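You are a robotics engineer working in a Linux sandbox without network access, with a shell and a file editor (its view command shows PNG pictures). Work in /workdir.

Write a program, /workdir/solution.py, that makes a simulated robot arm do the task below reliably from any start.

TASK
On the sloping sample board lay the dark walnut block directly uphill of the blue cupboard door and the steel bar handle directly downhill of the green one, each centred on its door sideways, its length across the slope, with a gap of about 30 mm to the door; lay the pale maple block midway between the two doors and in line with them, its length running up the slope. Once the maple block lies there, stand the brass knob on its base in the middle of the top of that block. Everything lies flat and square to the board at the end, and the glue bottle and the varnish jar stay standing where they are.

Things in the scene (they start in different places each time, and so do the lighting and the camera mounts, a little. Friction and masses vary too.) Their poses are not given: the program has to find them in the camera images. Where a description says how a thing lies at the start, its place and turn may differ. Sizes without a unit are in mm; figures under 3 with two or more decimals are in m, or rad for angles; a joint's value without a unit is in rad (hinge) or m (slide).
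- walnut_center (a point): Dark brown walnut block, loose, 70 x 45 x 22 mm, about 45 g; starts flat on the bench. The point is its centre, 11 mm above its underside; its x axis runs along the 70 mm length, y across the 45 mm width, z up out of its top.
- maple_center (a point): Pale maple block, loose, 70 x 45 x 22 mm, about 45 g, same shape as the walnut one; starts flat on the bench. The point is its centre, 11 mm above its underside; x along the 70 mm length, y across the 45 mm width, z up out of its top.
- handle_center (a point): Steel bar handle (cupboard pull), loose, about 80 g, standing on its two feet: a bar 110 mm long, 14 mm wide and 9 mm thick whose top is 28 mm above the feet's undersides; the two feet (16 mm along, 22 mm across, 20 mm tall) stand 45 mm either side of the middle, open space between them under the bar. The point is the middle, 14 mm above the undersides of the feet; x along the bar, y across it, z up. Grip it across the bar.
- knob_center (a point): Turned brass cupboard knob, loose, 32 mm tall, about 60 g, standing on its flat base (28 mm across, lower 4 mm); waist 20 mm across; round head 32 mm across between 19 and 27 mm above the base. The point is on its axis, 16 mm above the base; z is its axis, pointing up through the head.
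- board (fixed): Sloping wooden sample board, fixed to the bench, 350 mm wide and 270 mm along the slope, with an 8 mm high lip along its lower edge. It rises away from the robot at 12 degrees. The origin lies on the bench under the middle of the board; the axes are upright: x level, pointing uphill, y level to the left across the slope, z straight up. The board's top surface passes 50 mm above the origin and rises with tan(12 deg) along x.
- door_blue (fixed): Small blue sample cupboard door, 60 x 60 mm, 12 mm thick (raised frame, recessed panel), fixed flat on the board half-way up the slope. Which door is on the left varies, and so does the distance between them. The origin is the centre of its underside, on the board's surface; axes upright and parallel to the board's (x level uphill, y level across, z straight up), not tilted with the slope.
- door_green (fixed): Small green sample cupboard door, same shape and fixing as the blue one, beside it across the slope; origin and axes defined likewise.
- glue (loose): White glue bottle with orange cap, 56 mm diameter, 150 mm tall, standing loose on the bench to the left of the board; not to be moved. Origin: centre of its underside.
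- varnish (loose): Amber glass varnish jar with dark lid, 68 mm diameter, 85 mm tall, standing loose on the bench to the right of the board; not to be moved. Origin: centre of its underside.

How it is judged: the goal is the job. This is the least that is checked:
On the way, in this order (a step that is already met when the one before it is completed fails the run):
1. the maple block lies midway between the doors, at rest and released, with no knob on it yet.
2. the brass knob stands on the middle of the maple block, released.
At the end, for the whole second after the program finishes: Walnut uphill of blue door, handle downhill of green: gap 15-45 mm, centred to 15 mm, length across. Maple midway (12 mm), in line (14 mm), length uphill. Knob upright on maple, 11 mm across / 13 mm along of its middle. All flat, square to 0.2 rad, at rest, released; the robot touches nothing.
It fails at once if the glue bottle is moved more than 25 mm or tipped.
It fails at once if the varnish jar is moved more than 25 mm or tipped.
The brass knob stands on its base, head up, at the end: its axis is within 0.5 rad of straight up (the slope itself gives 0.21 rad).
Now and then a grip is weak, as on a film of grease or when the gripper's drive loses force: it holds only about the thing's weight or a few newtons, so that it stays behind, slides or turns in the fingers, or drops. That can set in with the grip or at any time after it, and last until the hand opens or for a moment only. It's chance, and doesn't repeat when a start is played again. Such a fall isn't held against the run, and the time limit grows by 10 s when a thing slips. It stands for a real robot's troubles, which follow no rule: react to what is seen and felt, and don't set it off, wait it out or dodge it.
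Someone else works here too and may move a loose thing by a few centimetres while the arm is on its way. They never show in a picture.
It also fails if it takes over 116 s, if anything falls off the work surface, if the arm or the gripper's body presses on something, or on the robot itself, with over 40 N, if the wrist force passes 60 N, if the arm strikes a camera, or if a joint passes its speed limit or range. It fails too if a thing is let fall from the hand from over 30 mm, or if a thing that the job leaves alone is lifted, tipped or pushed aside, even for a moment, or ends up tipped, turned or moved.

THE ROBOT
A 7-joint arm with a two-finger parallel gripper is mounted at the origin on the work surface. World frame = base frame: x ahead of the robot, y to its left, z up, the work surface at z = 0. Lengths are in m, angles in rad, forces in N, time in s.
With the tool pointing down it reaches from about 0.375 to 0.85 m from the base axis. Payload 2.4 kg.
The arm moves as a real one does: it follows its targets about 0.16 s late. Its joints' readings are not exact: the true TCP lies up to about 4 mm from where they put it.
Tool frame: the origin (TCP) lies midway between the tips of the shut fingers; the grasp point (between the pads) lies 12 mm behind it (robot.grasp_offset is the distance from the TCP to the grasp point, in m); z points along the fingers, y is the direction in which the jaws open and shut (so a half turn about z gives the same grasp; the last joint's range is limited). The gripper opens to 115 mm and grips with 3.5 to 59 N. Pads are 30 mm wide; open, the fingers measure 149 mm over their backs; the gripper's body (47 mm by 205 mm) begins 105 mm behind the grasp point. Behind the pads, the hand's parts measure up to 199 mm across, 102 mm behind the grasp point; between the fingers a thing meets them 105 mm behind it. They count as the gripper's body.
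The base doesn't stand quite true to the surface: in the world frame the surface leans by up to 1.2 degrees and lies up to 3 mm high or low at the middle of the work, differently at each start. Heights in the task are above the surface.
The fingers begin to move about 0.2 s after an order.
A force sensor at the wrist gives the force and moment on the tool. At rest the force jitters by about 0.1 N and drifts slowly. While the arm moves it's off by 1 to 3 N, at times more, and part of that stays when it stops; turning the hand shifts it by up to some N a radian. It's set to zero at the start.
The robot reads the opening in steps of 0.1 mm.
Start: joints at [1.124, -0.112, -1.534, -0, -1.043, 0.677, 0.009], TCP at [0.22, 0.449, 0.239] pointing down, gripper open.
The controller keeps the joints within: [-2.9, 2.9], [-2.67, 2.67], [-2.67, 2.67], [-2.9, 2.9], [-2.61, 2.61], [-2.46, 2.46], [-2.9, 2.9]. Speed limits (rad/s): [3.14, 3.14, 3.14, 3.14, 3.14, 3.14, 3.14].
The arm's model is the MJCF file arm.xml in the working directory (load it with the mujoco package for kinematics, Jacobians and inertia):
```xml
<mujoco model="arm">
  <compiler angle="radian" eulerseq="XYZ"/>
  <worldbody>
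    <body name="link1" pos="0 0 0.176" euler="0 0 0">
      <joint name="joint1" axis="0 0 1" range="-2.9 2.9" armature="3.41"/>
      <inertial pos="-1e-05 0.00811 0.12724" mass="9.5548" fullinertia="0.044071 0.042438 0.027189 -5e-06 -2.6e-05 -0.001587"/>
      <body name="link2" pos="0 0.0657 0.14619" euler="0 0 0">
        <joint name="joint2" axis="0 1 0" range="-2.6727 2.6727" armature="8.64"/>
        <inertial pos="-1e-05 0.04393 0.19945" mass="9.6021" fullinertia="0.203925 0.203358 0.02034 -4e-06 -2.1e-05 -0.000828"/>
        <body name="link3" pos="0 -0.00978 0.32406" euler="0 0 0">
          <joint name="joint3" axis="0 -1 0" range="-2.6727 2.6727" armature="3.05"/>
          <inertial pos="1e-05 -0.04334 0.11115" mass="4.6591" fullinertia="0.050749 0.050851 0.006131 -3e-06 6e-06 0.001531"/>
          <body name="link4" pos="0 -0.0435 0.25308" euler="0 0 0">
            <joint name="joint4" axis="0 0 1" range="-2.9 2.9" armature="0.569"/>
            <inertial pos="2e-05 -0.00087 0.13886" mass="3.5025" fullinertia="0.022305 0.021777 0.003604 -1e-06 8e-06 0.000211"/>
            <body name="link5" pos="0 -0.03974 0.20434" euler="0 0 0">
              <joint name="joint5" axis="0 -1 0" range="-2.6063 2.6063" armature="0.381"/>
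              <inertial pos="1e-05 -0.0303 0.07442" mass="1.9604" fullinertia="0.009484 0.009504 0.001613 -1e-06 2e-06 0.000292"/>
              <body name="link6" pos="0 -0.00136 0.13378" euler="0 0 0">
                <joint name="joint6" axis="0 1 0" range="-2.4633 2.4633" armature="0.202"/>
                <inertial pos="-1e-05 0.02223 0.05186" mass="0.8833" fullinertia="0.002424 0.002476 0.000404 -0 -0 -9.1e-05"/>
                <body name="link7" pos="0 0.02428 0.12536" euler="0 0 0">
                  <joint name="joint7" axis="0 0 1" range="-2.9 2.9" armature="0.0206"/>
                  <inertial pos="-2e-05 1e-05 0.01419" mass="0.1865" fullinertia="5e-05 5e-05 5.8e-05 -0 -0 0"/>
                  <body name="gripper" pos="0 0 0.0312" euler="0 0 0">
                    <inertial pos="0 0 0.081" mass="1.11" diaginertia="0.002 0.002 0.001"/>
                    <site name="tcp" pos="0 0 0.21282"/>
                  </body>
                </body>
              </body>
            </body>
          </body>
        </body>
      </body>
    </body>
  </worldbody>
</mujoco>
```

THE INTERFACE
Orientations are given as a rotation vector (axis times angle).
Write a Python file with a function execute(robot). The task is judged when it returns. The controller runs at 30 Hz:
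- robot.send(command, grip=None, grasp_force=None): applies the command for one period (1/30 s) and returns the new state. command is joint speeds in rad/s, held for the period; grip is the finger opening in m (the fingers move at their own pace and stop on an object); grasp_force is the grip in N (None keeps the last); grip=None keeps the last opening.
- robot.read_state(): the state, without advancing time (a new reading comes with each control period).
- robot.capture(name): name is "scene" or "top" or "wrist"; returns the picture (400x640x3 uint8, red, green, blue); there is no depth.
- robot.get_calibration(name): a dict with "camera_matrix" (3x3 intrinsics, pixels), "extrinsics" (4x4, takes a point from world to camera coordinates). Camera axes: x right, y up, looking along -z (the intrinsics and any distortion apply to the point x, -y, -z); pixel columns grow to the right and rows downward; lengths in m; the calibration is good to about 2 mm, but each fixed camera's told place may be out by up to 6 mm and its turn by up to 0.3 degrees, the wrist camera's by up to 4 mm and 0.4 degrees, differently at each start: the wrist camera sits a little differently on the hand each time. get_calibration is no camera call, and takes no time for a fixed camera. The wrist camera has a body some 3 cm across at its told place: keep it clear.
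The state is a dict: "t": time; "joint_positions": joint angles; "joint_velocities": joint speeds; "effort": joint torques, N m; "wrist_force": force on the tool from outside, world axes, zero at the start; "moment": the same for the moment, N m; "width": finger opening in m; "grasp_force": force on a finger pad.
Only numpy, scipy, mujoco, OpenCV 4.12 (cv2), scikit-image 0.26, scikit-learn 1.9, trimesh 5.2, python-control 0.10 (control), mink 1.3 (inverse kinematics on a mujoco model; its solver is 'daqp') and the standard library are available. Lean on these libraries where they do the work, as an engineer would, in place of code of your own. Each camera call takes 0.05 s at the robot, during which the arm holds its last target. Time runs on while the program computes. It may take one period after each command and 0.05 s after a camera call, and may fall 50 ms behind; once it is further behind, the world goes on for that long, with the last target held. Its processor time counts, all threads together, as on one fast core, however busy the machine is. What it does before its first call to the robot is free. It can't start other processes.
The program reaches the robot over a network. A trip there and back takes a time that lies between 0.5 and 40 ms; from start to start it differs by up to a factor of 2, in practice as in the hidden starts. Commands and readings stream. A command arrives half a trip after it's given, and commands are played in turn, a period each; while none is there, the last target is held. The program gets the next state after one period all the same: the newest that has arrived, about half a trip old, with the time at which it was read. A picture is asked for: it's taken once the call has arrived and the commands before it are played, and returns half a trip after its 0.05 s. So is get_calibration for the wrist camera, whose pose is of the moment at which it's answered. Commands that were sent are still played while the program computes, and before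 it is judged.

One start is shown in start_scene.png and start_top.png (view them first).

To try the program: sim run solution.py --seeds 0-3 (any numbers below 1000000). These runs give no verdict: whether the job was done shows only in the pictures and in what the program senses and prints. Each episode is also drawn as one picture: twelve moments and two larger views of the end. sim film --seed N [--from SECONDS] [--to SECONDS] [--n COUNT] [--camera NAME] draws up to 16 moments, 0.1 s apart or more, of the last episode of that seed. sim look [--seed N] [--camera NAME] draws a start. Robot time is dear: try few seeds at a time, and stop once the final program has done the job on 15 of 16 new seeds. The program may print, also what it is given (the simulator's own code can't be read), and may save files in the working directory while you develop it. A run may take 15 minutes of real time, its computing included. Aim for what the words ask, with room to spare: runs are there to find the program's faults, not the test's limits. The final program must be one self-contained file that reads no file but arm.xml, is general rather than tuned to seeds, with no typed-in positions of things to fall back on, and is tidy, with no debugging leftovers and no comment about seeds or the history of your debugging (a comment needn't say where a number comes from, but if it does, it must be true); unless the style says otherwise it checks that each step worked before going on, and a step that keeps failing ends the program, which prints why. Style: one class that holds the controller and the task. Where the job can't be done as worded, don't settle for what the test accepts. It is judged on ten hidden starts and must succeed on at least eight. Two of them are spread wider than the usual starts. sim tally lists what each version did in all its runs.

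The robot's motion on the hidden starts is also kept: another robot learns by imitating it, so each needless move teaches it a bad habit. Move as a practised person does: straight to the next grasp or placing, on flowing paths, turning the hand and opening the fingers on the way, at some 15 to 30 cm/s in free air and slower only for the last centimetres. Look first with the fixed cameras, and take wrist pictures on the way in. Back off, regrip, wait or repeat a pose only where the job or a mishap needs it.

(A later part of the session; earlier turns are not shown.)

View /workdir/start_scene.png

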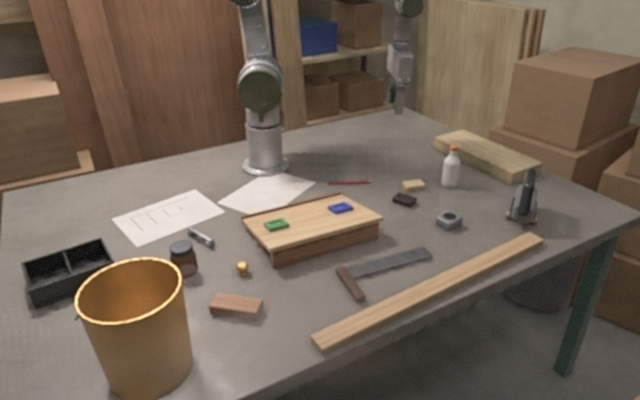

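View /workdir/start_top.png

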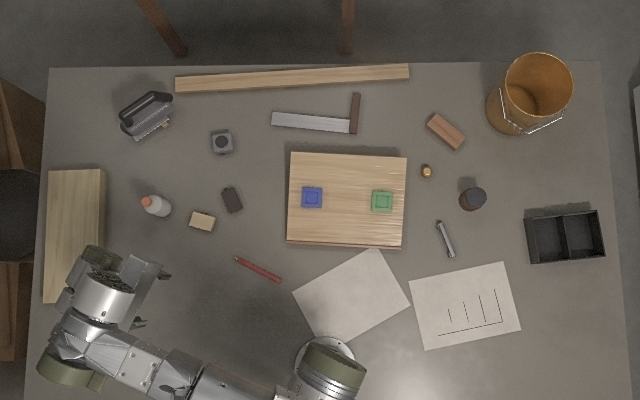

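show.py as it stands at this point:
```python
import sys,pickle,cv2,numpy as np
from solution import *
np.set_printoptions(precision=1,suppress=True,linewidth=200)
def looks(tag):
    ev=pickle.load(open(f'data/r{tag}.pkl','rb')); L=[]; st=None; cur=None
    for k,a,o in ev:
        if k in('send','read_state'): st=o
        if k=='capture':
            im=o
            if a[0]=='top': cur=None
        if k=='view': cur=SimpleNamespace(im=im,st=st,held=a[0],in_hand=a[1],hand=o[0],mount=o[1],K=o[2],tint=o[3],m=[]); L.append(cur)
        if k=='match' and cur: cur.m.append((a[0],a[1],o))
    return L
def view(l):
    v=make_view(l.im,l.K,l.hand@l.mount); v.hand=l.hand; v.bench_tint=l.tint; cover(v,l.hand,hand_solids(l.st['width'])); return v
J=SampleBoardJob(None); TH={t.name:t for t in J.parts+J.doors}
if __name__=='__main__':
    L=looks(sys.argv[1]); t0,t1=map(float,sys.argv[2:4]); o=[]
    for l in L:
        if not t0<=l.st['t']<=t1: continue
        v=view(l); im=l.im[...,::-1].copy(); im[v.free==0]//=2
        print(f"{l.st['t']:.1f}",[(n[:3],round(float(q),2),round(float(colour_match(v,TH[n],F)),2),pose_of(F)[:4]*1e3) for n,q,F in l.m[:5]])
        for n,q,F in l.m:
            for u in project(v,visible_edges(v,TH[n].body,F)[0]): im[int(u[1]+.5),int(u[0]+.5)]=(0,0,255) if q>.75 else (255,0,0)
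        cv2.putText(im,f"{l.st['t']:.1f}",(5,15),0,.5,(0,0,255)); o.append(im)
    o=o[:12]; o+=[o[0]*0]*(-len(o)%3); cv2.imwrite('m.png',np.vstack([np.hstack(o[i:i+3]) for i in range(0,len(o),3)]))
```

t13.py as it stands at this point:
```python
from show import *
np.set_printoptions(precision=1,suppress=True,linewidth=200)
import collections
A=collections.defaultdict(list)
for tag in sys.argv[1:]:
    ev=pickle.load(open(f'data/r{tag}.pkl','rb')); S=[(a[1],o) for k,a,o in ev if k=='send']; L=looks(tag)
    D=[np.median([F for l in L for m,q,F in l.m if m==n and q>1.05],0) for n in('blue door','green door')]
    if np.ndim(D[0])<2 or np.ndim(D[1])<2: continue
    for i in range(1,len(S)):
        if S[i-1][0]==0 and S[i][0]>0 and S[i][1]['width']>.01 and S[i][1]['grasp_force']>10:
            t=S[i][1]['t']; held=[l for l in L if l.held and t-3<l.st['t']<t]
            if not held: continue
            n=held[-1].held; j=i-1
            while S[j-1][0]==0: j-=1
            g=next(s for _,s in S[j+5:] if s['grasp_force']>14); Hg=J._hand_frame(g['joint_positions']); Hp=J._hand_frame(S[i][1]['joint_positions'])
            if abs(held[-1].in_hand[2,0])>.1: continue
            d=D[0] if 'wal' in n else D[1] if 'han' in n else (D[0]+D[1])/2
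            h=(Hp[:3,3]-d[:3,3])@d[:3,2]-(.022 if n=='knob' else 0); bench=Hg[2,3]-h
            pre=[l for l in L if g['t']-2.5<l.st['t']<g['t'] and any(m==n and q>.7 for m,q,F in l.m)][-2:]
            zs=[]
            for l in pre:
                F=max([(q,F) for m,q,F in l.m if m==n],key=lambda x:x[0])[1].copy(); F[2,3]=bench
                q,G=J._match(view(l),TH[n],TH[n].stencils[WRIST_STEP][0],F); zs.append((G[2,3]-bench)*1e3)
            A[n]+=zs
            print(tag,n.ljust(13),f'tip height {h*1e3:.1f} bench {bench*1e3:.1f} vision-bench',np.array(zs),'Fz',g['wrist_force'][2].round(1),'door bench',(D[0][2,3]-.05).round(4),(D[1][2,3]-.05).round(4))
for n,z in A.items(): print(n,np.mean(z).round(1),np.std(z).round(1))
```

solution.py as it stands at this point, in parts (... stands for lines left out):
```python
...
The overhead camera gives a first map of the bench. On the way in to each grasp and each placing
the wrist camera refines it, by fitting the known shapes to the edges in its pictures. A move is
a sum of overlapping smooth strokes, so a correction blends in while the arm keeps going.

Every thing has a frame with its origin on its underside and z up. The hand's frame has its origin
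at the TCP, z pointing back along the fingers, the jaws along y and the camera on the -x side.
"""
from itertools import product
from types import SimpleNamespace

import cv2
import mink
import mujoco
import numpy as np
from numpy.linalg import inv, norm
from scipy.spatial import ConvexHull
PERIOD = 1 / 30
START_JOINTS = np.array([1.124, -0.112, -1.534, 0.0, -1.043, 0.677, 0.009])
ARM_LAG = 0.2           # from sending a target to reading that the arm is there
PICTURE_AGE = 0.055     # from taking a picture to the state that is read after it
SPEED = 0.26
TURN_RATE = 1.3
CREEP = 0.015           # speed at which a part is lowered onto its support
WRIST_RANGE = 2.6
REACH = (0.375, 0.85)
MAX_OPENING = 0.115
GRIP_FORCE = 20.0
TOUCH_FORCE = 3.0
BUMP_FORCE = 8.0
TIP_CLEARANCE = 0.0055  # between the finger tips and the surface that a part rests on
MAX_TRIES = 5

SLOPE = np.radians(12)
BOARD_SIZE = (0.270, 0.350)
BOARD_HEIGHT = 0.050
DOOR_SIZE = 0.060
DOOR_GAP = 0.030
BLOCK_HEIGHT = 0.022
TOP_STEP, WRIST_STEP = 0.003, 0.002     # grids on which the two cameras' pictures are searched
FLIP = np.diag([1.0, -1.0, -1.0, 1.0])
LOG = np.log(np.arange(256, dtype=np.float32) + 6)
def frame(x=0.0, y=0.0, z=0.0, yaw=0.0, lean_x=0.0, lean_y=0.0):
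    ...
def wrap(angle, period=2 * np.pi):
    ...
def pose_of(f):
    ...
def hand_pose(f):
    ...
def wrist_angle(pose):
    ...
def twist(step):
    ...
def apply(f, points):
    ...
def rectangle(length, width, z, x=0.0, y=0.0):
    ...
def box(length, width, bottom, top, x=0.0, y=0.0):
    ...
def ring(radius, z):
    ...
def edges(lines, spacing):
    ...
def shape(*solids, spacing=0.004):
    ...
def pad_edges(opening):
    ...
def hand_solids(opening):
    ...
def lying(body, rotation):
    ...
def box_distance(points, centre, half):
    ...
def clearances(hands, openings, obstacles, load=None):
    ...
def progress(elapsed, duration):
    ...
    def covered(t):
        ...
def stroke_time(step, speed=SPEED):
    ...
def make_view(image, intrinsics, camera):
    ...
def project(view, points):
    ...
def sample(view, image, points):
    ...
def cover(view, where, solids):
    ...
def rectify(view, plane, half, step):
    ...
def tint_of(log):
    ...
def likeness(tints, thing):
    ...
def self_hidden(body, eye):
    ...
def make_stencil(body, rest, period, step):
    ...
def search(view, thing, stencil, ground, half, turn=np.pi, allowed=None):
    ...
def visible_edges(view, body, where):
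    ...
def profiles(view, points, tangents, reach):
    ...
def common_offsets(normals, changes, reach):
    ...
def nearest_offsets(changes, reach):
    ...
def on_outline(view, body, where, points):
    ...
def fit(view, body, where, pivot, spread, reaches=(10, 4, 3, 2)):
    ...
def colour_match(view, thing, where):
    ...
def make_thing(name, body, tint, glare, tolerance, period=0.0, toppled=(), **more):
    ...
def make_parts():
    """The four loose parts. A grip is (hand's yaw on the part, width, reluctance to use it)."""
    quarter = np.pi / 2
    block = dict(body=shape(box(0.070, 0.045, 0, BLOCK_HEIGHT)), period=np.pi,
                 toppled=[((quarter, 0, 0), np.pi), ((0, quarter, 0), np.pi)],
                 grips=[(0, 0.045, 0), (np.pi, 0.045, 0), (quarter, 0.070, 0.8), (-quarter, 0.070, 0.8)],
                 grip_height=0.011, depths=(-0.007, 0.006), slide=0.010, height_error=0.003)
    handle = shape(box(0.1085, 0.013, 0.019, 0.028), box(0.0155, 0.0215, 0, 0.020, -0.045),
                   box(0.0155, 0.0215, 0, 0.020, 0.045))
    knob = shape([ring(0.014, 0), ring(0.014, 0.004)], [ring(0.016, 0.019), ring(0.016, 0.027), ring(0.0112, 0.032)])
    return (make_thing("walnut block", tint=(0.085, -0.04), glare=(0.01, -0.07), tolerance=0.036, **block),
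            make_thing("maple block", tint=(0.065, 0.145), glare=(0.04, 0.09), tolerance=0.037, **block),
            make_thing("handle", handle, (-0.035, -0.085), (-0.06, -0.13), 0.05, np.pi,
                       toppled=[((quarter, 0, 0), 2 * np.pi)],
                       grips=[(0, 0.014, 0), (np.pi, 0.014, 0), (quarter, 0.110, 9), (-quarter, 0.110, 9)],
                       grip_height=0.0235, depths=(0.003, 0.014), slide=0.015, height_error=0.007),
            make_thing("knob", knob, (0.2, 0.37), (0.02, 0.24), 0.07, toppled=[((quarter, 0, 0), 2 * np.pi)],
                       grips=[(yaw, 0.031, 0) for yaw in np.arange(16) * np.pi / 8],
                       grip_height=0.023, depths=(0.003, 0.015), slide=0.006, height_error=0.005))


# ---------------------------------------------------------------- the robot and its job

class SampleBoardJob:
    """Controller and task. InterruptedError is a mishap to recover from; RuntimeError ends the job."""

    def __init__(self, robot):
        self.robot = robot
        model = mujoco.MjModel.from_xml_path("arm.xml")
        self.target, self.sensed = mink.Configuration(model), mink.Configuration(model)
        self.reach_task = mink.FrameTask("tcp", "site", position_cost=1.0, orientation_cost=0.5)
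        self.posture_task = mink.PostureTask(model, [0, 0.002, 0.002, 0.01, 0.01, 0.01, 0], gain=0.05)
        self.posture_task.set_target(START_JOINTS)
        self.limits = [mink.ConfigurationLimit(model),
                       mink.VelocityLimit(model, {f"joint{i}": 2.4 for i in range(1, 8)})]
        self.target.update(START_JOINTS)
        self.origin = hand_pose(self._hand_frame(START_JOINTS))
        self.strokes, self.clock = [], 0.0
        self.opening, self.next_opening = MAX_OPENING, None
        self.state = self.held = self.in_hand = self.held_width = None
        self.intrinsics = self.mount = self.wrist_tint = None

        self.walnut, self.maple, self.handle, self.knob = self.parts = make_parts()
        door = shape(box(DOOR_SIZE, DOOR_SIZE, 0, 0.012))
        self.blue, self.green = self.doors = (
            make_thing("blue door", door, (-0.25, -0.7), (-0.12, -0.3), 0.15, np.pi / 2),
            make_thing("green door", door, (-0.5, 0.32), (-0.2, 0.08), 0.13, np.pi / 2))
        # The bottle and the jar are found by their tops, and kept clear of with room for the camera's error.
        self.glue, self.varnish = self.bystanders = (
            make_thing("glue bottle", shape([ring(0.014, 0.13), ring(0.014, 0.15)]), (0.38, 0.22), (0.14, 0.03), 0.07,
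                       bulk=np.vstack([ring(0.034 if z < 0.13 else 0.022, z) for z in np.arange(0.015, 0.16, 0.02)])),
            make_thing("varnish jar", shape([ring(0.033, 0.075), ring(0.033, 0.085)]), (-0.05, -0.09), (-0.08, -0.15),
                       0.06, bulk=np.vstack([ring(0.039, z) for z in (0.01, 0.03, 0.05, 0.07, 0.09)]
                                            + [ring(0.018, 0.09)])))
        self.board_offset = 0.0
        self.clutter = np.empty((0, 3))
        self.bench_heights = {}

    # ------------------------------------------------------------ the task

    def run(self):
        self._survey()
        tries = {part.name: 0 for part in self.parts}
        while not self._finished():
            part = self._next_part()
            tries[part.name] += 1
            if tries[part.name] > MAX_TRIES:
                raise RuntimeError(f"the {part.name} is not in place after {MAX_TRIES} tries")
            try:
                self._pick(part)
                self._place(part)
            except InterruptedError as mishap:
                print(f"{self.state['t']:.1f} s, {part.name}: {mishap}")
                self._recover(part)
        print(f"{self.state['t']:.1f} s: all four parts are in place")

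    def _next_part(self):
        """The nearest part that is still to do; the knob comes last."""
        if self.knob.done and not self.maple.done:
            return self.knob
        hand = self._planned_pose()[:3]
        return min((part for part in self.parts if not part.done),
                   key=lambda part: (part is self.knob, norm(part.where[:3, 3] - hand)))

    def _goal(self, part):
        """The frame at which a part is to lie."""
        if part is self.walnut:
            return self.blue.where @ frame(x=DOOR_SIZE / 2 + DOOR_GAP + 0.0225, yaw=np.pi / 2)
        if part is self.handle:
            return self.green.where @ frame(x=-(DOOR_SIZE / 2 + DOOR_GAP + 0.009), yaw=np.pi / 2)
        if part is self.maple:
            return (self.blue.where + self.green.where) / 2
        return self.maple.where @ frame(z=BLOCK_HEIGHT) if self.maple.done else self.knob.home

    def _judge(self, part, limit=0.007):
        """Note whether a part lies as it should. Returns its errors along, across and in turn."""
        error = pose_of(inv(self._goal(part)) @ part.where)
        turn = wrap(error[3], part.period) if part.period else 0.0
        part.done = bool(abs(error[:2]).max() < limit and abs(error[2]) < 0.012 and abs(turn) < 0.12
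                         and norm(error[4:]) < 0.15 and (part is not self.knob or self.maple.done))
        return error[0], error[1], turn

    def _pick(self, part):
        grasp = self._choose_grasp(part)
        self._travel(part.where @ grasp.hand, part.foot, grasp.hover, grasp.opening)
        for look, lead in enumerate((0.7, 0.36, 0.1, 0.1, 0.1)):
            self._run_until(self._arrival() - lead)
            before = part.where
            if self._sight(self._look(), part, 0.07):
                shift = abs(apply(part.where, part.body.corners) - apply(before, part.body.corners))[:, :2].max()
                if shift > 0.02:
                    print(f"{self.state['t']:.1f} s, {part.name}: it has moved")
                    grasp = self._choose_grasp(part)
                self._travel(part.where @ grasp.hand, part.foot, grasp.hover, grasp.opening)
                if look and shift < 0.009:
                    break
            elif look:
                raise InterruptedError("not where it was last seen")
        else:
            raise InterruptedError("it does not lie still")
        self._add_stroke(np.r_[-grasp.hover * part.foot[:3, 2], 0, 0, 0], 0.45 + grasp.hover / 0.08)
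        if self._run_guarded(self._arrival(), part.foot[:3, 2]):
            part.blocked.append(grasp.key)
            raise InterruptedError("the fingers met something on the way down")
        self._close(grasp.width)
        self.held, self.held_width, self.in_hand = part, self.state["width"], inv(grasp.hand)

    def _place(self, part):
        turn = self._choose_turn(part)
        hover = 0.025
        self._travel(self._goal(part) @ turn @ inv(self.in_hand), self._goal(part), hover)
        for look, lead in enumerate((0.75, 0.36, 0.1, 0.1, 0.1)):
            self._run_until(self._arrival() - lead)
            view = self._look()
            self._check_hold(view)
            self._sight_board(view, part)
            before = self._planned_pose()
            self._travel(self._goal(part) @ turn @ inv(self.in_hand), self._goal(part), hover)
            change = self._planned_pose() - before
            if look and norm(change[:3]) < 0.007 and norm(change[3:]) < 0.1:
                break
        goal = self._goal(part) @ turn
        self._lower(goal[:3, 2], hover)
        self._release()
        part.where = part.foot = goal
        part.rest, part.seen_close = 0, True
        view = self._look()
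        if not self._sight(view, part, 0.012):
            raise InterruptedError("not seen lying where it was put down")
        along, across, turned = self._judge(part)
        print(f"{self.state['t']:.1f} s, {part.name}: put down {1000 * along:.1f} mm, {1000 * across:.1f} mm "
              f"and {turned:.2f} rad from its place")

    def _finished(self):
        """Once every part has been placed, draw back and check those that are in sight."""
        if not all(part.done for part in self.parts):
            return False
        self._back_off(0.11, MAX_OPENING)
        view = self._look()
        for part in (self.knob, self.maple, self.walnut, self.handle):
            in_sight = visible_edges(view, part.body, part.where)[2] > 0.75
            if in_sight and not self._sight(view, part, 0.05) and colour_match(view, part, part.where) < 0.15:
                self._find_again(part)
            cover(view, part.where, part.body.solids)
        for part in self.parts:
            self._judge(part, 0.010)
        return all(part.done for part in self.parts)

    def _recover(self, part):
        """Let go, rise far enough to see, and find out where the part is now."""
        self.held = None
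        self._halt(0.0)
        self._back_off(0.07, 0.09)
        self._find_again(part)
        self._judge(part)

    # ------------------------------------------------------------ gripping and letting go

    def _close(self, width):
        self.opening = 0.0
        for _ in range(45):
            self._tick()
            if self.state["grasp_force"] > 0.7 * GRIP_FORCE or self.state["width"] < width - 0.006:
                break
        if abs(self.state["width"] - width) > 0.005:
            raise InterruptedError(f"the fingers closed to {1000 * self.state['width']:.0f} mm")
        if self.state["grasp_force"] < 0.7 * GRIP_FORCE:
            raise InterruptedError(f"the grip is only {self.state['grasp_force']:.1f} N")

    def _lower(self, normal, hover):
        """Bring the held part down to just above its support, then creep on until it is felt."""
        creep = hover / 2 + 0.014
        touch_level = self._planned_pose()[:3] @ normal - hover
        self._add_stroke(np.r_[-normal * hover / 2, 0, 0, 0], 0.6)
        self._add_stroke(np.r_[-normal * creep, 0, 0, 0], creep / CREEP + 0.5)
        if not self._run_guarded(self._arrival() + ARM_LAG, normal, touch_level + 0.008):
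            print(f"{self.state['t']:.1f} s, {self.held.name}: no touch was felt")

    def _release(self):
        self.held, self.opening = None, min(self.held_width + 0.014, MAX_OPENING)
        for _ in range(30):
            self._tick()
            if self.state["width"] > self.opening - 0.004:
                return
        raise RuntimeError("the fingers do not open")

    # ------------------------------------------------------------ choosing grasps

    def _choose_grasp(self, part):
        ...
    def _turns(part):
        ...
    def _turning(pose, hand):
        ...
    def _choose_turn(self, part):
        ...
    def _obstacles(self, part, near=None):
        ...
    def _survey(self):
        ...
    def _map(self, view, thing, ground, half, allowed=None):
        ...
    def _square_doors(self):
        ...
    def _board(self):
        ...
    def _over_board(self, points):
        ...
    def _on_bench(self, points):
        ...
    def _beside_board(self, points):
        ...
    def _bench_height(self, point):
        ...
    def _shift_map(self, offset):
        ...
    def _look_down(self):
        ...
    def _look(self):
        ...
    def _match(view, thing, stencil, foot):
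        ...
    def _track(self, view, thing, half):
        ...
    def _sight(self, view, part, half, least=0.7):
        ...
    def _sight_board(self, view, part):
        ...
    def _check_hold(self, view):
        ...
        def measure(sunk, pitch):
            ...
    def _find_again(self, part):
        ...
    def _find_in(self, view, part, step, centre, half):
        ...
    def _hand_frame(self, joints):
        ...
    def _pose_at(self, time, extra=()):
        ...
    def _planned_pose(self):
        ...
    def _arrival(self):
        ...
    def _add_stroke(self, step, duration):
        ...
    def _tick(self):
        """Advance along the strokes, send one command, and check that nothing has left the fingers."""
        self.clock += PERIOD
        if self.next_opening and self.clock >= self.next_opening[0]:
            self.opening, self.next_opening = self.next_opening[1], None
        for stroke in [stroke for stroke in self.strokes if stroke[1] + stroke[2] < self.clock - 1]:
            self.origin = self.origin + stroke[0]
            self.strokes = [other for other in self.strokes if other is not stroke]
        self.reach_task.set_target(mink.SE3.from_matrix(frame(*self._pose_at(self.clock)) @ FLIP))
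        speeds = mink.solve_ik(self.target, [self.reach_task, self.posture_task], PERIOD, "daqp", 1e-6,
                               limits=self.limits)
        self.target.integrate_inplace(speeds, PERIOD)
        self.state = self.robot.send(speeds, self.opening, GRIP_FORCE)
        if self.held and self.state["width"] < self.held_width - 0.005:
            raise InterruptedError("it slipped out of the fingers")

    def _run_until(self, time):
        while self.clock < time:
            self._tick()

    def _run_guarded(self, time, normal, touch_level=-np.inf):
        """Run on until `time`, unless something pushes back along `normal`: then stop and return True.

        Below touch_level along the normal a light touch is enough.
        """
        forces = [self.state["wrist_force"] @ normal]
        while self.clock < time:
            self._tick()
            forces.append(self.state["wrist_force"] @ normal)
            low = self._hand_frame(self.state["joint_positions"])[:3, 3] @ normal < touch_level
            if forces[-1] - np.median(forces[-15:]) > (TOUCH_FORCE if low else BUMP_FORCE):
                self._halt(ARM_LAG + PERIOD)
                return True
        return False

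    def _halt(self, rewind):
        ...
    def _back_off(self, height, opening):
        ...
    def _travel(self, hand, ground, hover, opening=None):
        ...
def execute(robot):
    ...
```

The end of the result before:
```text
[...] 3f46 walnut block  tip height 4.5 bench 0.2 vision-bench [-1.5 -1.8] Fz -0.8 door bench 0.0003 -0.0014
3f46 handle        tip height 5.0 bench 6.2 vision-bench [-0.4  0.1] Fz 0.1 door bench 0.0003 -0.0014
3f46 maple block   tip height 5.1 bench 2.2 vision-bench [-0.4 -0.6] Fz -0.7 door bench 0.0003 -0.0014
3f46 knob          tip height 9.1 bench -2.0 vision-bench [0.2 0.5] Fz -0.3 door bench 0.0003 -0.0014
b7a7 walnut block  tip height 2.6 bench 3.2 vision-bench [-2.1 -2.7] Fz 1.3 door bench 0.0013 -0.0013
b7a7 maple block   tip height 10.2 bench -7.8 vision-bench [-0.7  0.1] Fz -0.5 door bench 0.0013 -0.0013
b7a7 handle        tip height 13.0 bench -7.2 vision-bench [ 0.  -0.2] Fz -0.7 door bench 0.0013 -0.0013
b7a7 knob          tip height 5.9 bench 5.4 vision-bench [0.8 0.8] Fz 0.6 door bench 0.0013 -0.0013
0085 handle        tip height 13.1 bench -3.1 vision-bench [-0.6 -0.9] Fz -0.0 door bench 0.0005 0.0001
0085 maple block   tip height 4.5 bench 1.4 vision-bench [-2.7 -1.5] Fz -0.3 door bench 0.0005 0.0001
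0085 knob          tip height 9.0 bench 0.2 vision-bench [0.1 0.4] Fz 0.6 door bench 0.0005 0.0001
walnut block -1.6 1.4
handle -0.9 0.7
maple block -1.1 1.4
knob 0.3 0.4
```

```bash
cd /workdir; cat > ed.py <<'E'
s=open('solution.py').read()
def rep(a,b):
    global s
    assert s.count(a)==1,(s.count(a),a); s=s.replace(a,b)
def block(a,b,new):
    global s
    i=s.index(a); j=s.index(b,i); s=s[:i]+new+s[j:]
def save(): open('solution.py','w').write(s)
E
python - <<'E'
from ed import *
rep("from itertools import product","from collections import deque\nfrom itertools import product")
rep("TIP_CLEARANCE = 0.0055 ","TIP_CLEARANCE = 0.007  ")
rep("BUMP_FORCE = 8.0","BUMP_FORCE = 6.5")
rep('''    """The four loose parts. A grip is (hand's yaw on the part, width, reluctance to use it)."""''',
'''    """The four loose parts. A grip is (hand's yaw on the part, width, reluctance to use it).

    The outlines are a little under size, as rounded edges make them look in a picture.
    """''')
rep("box(0.070, 0.045, 0, BLOCK_HEIGHT)","box(0.0688, 0.044, 0, BLOCK_HEIGHT)")
rep("depths=(-0.007, 0.006)","depths=(-0.007, 0.004)")
rep("box(0.1085, 0.013,","box(0.108, 0.013,")
rep("[ring(0.016, 0.019), ring(0.016, 0.027), ring(0.0112, 0.032)]","[ring(0.0159, 0.019), ring(0.0159, 0.027), ring(0.011, 0.032)]")
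rep("door = shape(box(DOOR_SIZE, DOOR_SIZE, 0, 0.012))","door = shape(box(0.0595, 0.0595, 0, 0.012))")
rep("        self.intrinsics = self.mount","        self.forces = deque(maxlen=20)\n        self.intrinsics = self.mount")
rep('''                self._pick(part)
                self._place(part)''','''                self._place(part, self._lift(part, self._reach(part)))''')
rep('''        if self.knob.done and not self.maple.done:
            return self.knob
''','''        over_maple = apply(inv(self.maple.where), self.knob.where[:3, 3]) - [0, 0, BLOCK_HEIGHT]
        if not self.maple.done and np.all(abs(over_maple) < (0.035, 0.023, 0.010)):
            return self.knob
''')
rep('''"""The nearest part that is still to do; the knob comes last."""''','''"""The nearest part still to do. The knob comes last, unless it must make way for the maple block."""''')
rep('''    def _pick(self, part):
''','''    def _reach(self, part):
        """Bring the open fingers round a part, following it in the wrist pictures. Returns the grasp."""
''')
block("        self._add_stroke(np.r_[-grasp.hover","        for look, lead in enumerate((0.75",'''        normal = part.foot[:3, 2]
        self._add_stroke(np.r_[-grasp.hover * normal, 0, 0, 0], 0.45 + grasp.hover / 0.08)
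        self.next_opening = self._arrival(), 0.0
        if self._run_guarded(self._arrival() + ARM_LAG, normal):
            short = (self._planned_pose()[:3] - (part.where @ grasp.hand)[:3, 3]) @ normal
            if short > 0.008:
                part.blocked.append(grasp.key)
                raise InterruptedError("the fingers met something on the way down")
            # The surface is higher than it looked: ease off it and grip there.
            self._add_stroke(np.r_[0.003 * normal, 0, 0, 0], 0.2)
        return grasp

    def _lift(self, part, grasp):
        """Grip and set off for the part's goal; if the grip fades at once, take it afresh. Returns the turn."""
        for _ in range(3):
            self._close(grasp.width)
            self.held, self.held_width, self.in_hand = part, self.state["width"], inv(grasp.hand)
            turn, start = self._choose_turn(part), self.clock
            self._travel(self._goal(part) @ turn @ inv(self.in_hand), self._goal(part), PLACE_HOVER)
            while self._grip_is_firm():
                if self.clock > start + 0.3:
                    return turn
                self._tick()
            print(f"{self.state['t']:.1f} s, {part.name}: the grip is weak, taking it afresh")
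            self._halt(self.clock - start)
            self._release()
        raise InterruptedError("the grip stays weak")

    def _place(self, part, turn):
        """Carry the held part to its goal, correcting on the way in, put it down and check it."""
        hover = PLACE_HOVER
''')
rep("        hover = PLACE_HOVER\n","")
rep("self._goal(part), hover)","self._goal(part), PLACE_HOVER)")
rep("self._lower(goal[:3, 2], hover)","self._lower(goal[:3, 2])")
block("    def _close","    def _release",'''    def _close(self, width):
        """Close the fingers until they have stopped, and check that they stopped on the part."""
        self.opening, self.next_opening = 0.0, None
        widths = [self.state["width"]]
        for _ in range(40):
            self._tick()
            widths.append(self.state["width"])
            if widths[-1] < width + 0.004 and np.ptp(widths[-3:]) < 0.0004 or widths[-1] < width - 0.006:
                break
        if abs(widths[-1] - width) > 0.004:
            raise InterruptedError(f"the fingers closed to {1000 * widths[-1]:.0f} mm")

    def _grip_is_firm(self):
        return self.state["grasp_force"] > 0.2 * GRIP_FORCE

    def _lower(self, normal):
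        """Bring the held part down to just above its support, then creep on until it is felt."""
        creep = PLACE_HOVER / 2 + 0.014
        touch_level = self._planned_pose()[:3] @ normal - PLACE_HOVER
        self._add_stroke(np.r_[-normal * PLACE_HOVER / 2, 0, 0, 0], 0.6)
        self._add_stroke(np.r_[-normal * creep, 0, 0, 0], creep / CREEP + 0.5)
        if not self._run_guarded(self._arrival() + ARM_LAG, normal, touch_level + 0.008):
            print(f"{self.state['t']:.1f} s, {self.held.name}: no touch was felt")

''')
rep("MAX_TRIES = 5","PLACE_HOVER = 0.025     # height from which a part is lowered slowly\nMAX_TRIES = 5")
block("        forces = [self.state","                self._halt(ARM_LAG",'''        while self.clock < time:
            self._tick()
            push = (self.state["wrist_force"] - np.median(self.forces, axis=0)) @ normal
            low = self._hand_frame(self.state["joint_positions"])[:3, 3] @ normal < touch_level
            if push > (TOUCH_FORCE if low else BUMP_FORCE):
''')
rep("GRIP_FORCE)\n        if self.held and","GRIP_FORCE)\n        self.forces.append(self.state[\"wrist_force\"])\n        if self.held and")
block("        view = self._look()\n        for part in (self.knob, self.maple","    # ------------------------------------------------------------ gripping",'''        self._check_placed(self._look())
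        return all(part.done for part in self.parts)

    def _check_placed(self, view):
        """Check that the parts already placed, as far as they are in sight, still lie as they should."""
        placed = [part for part in (self.knob, self.maple, self.walnut, self.handle) if part.done]
        for part in placed:
            in_sight = visible_edges(view, part.body, part.where)[2] > 0.75
            if in_sight and not self._sight(view, part, 0.05) and colour_match(view, part, part.where) < 0.15:
                self._find_again(part)
            cover(view, part.where, part.body.solids)
        for part in reversed(placed):
            self._judge(part, 0.010)

    def _recover(self, part):
        """Let go, rise far enough to see, and find out where the part is now and what it has hit."""
        self.held = None
        self._halt(0.0)
        self._back_off(np.clip(0.14 - self._planned_pose()[2], 0.03, 0.07), 0.09)
        self._find_again(part)
        view = self._look()
        cover(view, part.where, part.body.solids)
        self._check_placed(view)
        self._judge(part)

''')
save()
E
cat >> devtail.py <<'E'
E
cat solution.py devtail.py > dev.py; sim run dev.py --seeds 5-10 | grep -v drawn
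```

```text
seed 5: ran (37.14 s, 0.88 s of it while the program computed)
  peaks (forces smoothed over 0.04 s; joint_speed as a share of its limit): {'wrist_N': 15.97, 'joint_speed': 0.41}
  printed:
       grasp walnut block [0.    0.045 0.   ] pitch 0.00 slide 0 open 0.071 cost 1.15
    9.1 s, walnut block: put down -0.2 mm, 0.0 mm and -0.00 rad from its place
       grasp maple block [0.    0.045 0.   ] pitch 0.00 slide 0 open 0.071 cost 0.67
    15.5 s, maple block: it has slid 7 mm and turned -0.01 rad in the fingers
    17.9 s, maple block: put down 0.3 mm, 0.7 mm and -0.01 rad from its place
       grasp handle [3.142 0.014 0.   ] pitch 0.00 slide 0 open 0.040 cost 0.67
    25.9 s, handle: put down -1.0 mm, -1.4 mm and 0.02 rad from its place
       grasp knob [4.32  0.031 0.   ] pitch 0.00 slide 0 open 0.057 cost 0.13
    34.6 s, knob: put down 0.2 mm, -0.5 mm and 0.00 rad from its place
    35.8 s: all four parts are in place
    log b7a7
seed 6: ran (34.55 s, 0.92 s of it while the program computed)
  peaks (forces smoothed over 0.04 s; joint_speed as a share of its limit): {'wrist_N': 19.76, 'joint_speed': 0.58}
  printed:
       grasp walnut block [3.142 0.045 0.   ] pitch 0.00 slide 0 open 0.071 cost 0.66
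    8.4 s, walnut block: put down 0.7 mm, 0.0 mm and 0.00 rad from its place
       grasp handle [3.142 0.014 0.   ] pitch 0.00 slide 0 open 0.040 cost 0.68
    16.4 s, handle: put down -0.3 mm, -0.8 mm and 0.00 rad from its place
       grasp maple block [3.142 0.045 0.   ] pitch 0.00 slide 0 open 0.071 cost 0.67
    24.1 s, maple block: put down 0.9 mm, 0.6 mm and 0.01 rad from its place
       grasp knob [3.142 0.031 0.   ] pitch 0.00 slide 0 open 0.057 cost 0.01
    31.9 s, knob: put down 0.3 mm, 0.7 mm and 0.00 rad from its place
    33.2 s: all four parts are in place
    log 0085
seed 7: ran (34.47 s, 0.8 s of it while the program computed)
  peaks (forces smoothed over 0.04 s; joint_speed as a share of its limit): {'wrist_N': 17.4, 'joint_speed': 0.49}
  printed:
       grasp handle [3.142 0.014 0.   ] pitch 0.00 slide 0 open 0.040 cost 0.51
    8.2 s, handle: put down 0.4 mm, 0.0 mm and 0.01 rad from its place
       grasp walnut block [3.142 0.045 0.   ] pitch 0.00 slide 0 open 0.071 cost 0.31
    16.5 s, walnut block: put down 0.3 mm, -2.6 mm and 0.00 rad from its place
       grasp maple block [0.    0.045 0.   ] pitch 0.00 slide 0 open 0.071 cost 1.19
    24.5 s, maple block: put down 0.4 mm, -0.3 mm and 0.00 rad from its place
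       grasp knob [3.142 0.031 0.   ] pitch 0.00 slide 0 open 0.057 cost 0.03
    31.9 s, knob: put down 0.4 mm, -0.4 mm and 0.00 rad from its place
    33.2 s: all four parts are in place
    log bff5
seed 8: ran (34.93 s, 1.02 s of it while the program computed)
  peaks (forces smoothed over 0.04 s; joint_speed as a share of its limit): {'wrist_N': 15.33, 'joint_speed': 0.25}; upsets: ['maple was moved 16 mm at 2.0 s']
  printed:
       grasp maple block [3.142 0.045 0.   ] pitch 0.00 slide 0 open 0.071 cost 0.46
    8.3 s, maple block: put down 0.7 mm, -1.0 mm and -0.00 rad from its place
       grasp handle [0.    0.014 0.   ] pitch 0.00 slide 0 open 0.040 cost 0.67
    15.9 s, handle: put down -0.9 mm, -0.2 mm and 0.00 rad from its place
       grasp walnut block [0.    0.045 0.   ] pitch 0.00 slide 0 open 0.071 cost 0.81
    24.0 s, walnut block: put down 0.8 mm, 0.0 mm and -0.00 rad from its place
       grasp knob [1.571 0.031 0.   ] pitch 0.00 slide 0 open 0.057 cost 0.03
    32.3 s, knob: put down 0.5 mm, 0.5 mm and 0.00 rad from its place
    33.6 s: all four parts are in place
    log 3c26
seed 9: ran (34.76 s, 1.02 s of it while the program computed)
  peaks (forces smoothed over 0.04 s; joint_speed as a share of its limit): {'wrist_N': 21.64, 'joint_speed': 0.35}; upsets: ['maple was moved 22 mm at 2.8 s']
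  printed:
       grasp maple block [0.    0.045 0.   ] pitch 0.00 slide 0 open 0.071 cost 1.03
    3.0 s, maple block: it has moved
       grasp maple block [0.    0.045 0.   ] pitch 0.00 slide 0 open 0.071 cost 0.33
    9.2 s, maple block: put down 1.3 mm, -0.3 mm and 0.00 rad from its place
       grasp walnut block [0.    0.045 0.   ] pitch 0.00 slide 0 open 0.071 cost 0.67
    16.3 s, walnut block: put down -0.9 mm, 0.3 mm and -0.00 rad from its place
       grasp handle [0.    0.014 0.   ] pitch 0.00 slide 0 open 0.040 cost 0.61
    24.3 s, handle: put down -1.3 mm, 0.8 mm and 0.00 rad from its place
       grasp knob [1.571 0.031 0.   ] pitch 0.00 slide 0 open 0.057 cost 0.03
    32.2 s, knob: put down 0.3 mm, 0.4 mm and 0.00 rad from its place
    33.4 s: all four parts are in place
    log 8910
seed 10: ran (35.67 s, 0.68 s of it while the program computed)
  peaks (forces smoothed over 0.04 s; joint_speed as a share of its limit): {'wrist_N': 15.5, 'joint_speed': 0.53}
  printed:
       grasp walnut block [3.142 0.045 0.   ] pitch 0.00 slide 0.01 open 0.071 cost 1.27
    9.2 s, walnut block: put down 1.8 mm, -1.4 mm and -0.01 rad from its place
       grasp handle [3.142 0.014 0.   ] pitch 0.00 slide 0 open 0.040 cost 1.22
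    17.4 s, handle: put down -0.5 mm, -0.6 mm and 0.01 rad from its place
       grasp maple block [0.    0.045 0.   ] pitch 0.00 slide 0 open 0.071 cost 1.09
    25.4 s, maple block: put down 0.3 mm, -0.1 mm and 0.00 rad from its place
       grasp knob [3.142 0.031 0.   ] pitch 0.00 slide 0 open 0.057 cost 0.04
    33.1 s, knob: put down 0.9 mm, -0.5 mm and 0.00 rad from its place
    34.4 s: all four parts are in place
    log fb2b
6 run
```

```bash
cd /workdir; python t13.py b7a7 0085 bff5 3c26 8910 fb2b; python show.py b7a7 11 14; cat > ends.py <<'E'
import sys,cv2,glob,numpy as np,os
o=[]
for s in sys.argv[1:]:
    f=max(glob.glob(f'pics/film_*_{s}.png'),key=os.path.getmtime); im=cv2.imread(f)[675:]
    t=np.hstack([cv2.resize(im[:,:600],(400,300),interpolation=cv2.INTER_AREA),cv2.resize(im[90:330,690:1130],(550,300))]); cv2.putText(t,s,(5,290),0,.8,(0,0,255),2); o.append(t)
o+=[o[0]*0]*(len(o)%2); cv2.imwrite('m.png',np.vstack([np.hstack(o[i:i+2]) for i in range(0,len(o),2)]))
E
python ends.py 5 6 7 8 9 10
```

View /workdir/m.png

```text
b7a7 walnut block  tip height 4.1 bench 4.9 vision-bench [-1.7 -1.6] Fz -0.6 door bench 0.0032 0.0011
b7a7 maple block   tip height 12.1 bench -5.6 vision-bench [1. 1.] Fz -0.5 door bench 0.0032 0.0011
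b7a7 handle        tip height 13.7 bench -4.8 vision-bench [ 0.1 -0.7] Fz -0.2 door bench 0.0032 0.0011
b7a7 knob          tip height 5.1 bench 7.6 vision-bench [0.6 0.4] Fz 0.2 door bench 0.0032 0.0011
0085 walnut block  tip height 2.4 bench 5.5 vision-bench [0.7 0.6] Fz -0.7 door bench 0.0018 0.0021
0085 handle        tip height 11.1 bench -1.1 vision-bench [-0.2 -1.4] Fz -0.1 door bench 0.0018 0.0021
0085 maple block   tip height 7.0 bench 3.1 vision-bench [-0.5  0.7] Fz -0.5 door bench 0.0018 0.0021
0085 knob          tip height 7.4 bench 1.9 vision-bench [0.1 0.3] Fz 0.4 door bench 0.0018 0.0021
bff5 handle        tip height 3.3 bench 6.1 vision-bench [-0.9 -1.8] Fz -0.8 door bench 0.0029 0.0047
bff5 walnut block  tip height 3.7 bench 9.4 vision-bench [0.6 0.3] Fz -0.7 door bench 0.0029 0.0047
bff5 maple block   tip height 11.5 bench -3.4 vision-bench [0.7 2.5] Fz -0.6 door bench 0.0029 0.0047
bff5 knob          tip height 11.8 bench -2.2 vision-bench [0.2 0.3] Fz -0.3 door bench 0.0029 0.0047
3c26 maple block   tip height 7.5 bench 0.1 vision-bench [ 0.2 -0. ] Fz -0.0 door bench -0.0001 0.001
3c26 handle        tip height 8.1 bench 1.4 vision-bench [-0.3 -1.9] Fz 1.5 door bench -0.0001 0.001
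3c26 walnut block  tip height 7.7 bench -1.2 vision-bench [ 0.9 -1.6] Fz 0.3 door bench -0.0001 0.001
3c26 knob          tip height 10.6 bench -0.1 vision-bench [0.3 0.6] Fz 0.5 door bench -0.0001 0.001
8910 maple block   tip height 6.1 bench 0.4 vision-bench [-1.1 -1.4] Fz -0.5 door bench 0.0005 0.0022
8910 walnut block  tip height 7.2 bench -1.6 vision-bench [-0.5 -3.9] Fz -0.4 door bench 0.0005 0.0022
8910 handle        tip height 9.1 bench 3.5 vision-bench [-1.9 -0.7] Fz 1.7 door bench 0.0005 0.0022
8910 knob          tip height 8.8 bench 3.1 vision-bench [0.1 0.4] Fz 0.3 door bench 0.0005 0.0022
fb2b walnut block  tip height 1.7 bench 5.6 vision-bench [-2.2 -2.8] Fz -0.3 door bench 0.0007 0.0043
fb2b handle        tip height 11.4 bench -0.2 vision-bench [-0.2 -1.7] Fz -0.7 door bench 0.0007 0.0043
fb2b maple block   tip height 7.0 bench 2.8 vision-bench [-0.8  0.2] Fz -0.3 door bench 0.0007 0.0043
fb2b knob          tip height 11.2 bench -1.5 vision-bench [0.2 0.1] Fz -0.4 door bench 0.0007 0.0043
walnut block -0.9 1.5
maple block 0.2 1.0
handle -1.0 0.7
knob 0.3 0.2
11.6 [('map', 1.21, 0.97, array([ 557.5, -358. ,   -1.1, 3034.6]))]
12.0 [('map', 1.27, 0.98, array([ 557.1, -360. ,   -1.8, 3037.3]))]
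```

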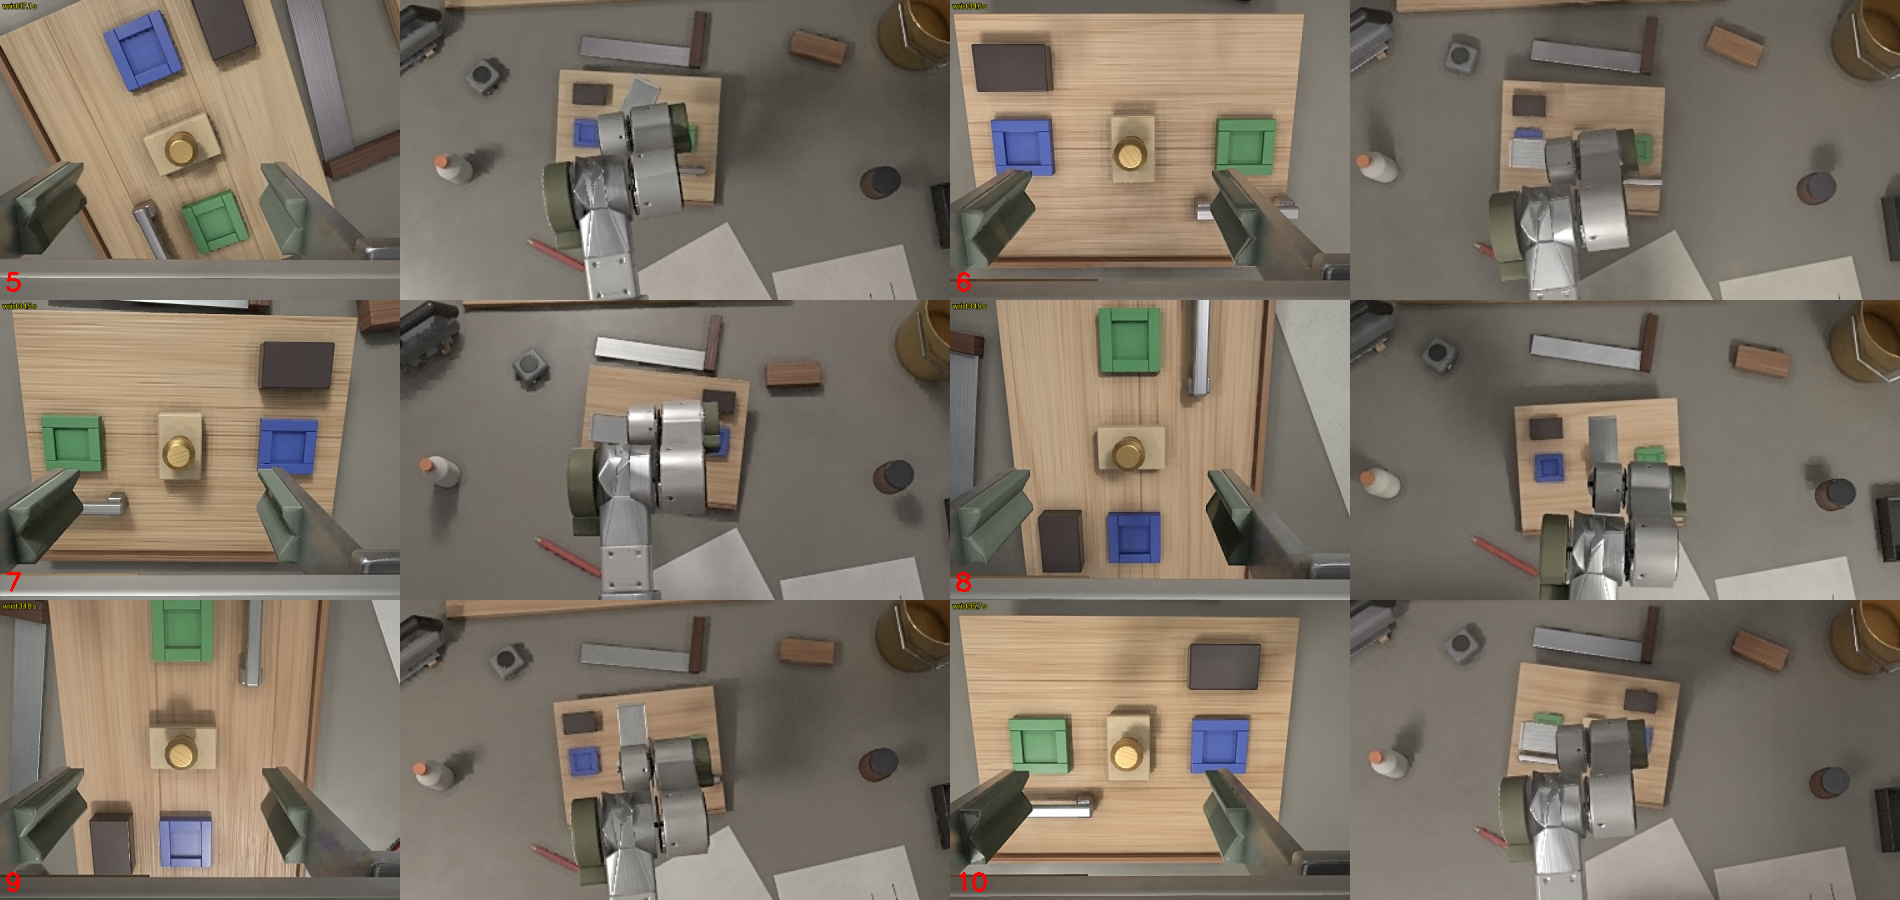

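```bash
cd /workdir; sed -i 's/F\[2,3\]=bench$/ray=l.hand@l.mount; ray=ray[:3,3]-F[:3,3]-[0,0,.025]; F[:3,3]+=ray*(0-F[2,3])\/ray[2]/' t13.py; T="b7a7 0085 bff5 3c26 8910 fb2b 3f46 6e56"; python t13.py $T | tail -4; for z in 0.008 0.015; do sed -i -E "s/foot, \[0.01, 0.01, [0-9.]+, 0.01, 0.01, 0.08\]/foot, [0.01, 0.01, $z, 0.01, 0.01, 0.08]/" solution.py; python t13.py $T | tail -4; done;  python t13.py $T | cut -c1-85
```

```text
walnut block -2.1 4.3
maple block 1.4 3.0
handle -2.6 4.0
knob -0.1 2.9
walnut block -2.0 4.0
maple block 1.6 2.7
handle -4.2 3.9
knob 1.0 1.6
walnut block -1.8 4.0
maple block 1.6 2.7
handle -7.1 5.3
knob 1.6 1.4
b7a7 walnut block  tip height 4.1 bench 4.9 vision-bench [-3.  -2.6] Fz -0.6 door ben
b7a7 maple block   tip height 12.1 bench -5.6 vision-bench [3.  2.6] Fz -0.5 door ben
b7a7 handle        tip height 13.7 bench -4.8 vision-bench [ 4.6 -1.1] Fz -0.2 door b
b7a7 knob          tip height 5.1 bench 7.6 vision-bench [0.8 0.5] Fz 0.2 door bench 
0085 walnut block  tip height 2.4 bench 5.5 vision-bench [-6.7 -4.4] Fz -0.7 door ben
0085 handle        tip height 11.1 bench -1.1 vision-bench [-6.3 -2.4] Fz -0.1 door b
0085 maple block   tip height 7.0 bench 3.1 vision-bench [-0.9 -0.1] Fz -0.5 door ben
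0085 knob          tip height 7.4 bench 1.9 vision-bench [0.2 0.3] Fz 0.4 door bench 
bff5 handle        tip height 3.3 bench 6.1 vision-bench [-15.4  -8.6] Fz -0.8 door b
bff5 walnut block  tip height 3.7 bench 9.4 vision-bench [-1.6 -5.7] Fz -0.7 door ben
bff5 maple block   tip height 11.5 bench -3.4 vision-bench [1.5 4.7] Fz -0.6 door ben
bff5 knob          tip height 11.8 bench -2.2 vision-bench [3.  1.6] Fz -0.3 door ben
3c26 maple block   tip height 7.5 bench 0.1 vision-bench [ 0.5 -0.1] Fz -0.0 door ben
3c26 handle        tip height 8.1 bench 1.4 vision-bench [-16.9  -6.6] Fz 1.5 door be
3c26 walnut block  tip height 7.7 bench -1.2 vision-bench [ 1.5 -2.5] Fz 0.3 door ben
3c26 knob          tip height 10.6 bench -0.1 vision-bench [1.1 1.3] Fz 0.5 door benc
8910 maple block   tip height 6.1 bench 0.4 vision-bench [-1.8 -1.8] Fz -0.5 door ben
8910 walnut block  tip height 7.2 bench -1.6 vision-bench [-1.  -5.2] Fz -0.4 door be
8910 handle        tip height 9.1 bench 3.5 vision-bench [-7.5 -9.5] Fz 1.7 door benc
8910 knob          tip height 8.8 bench 3.1 vision-bench [-0.1  0.7] Fz 0.3 door benc
fb2b walnut block  tip height 1.7 bench 5.6 vision-bench [-6.8 -5.9] Fz -0.3 door ben
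fb2b handle        tip height 11.4 bench -0.2 vision-bench [-5.2 -6.4] Fz -0.7 door b
fb2b maple block   tip height 7.0 bench 2.8 vision-bench [-1.3  0.1] Fz -0.3 door ben
fb2b knob          tip height 11.2 bench -1.5 vision-bench [1.5 0.5] Fz -0.4 door ben
3f46 walnut block  tip height 4.5 bench 0.2 vision-bench [1.  2.1] Fz -0.8 door bench
3f46 handle        tip height 5.0 bench 6.2 vision-bench [-10.1  -8.6] Fz 0.1 door be
3f46 maple block   tip height 5.1 bench 2.2 vision-bench [3.2 3.4] Fz -0.7 door bench
3f46 knob          tip height 9.1 bench -2.0 vision-bench [2.7 3.4] Fz -0.3 door benc
6e56 walnut block  tip height 9.6 bench -5.7 vision-bench [4.7 6.7] Fz -0.2 door benc
6e56 maple block   tip height 9.8 bench -7.7 vision-bench [6.6 6.6] Fz -0.9 door benc
6e56 knob          tip height 11.5 bench -2.5 vision-bench [4.5 3.9] Fz -0.4 door ben
walnut block -1.8 4.0
maple block 1.6 2.7
handle -7.1 5.3
knob 1.6 1.4
```

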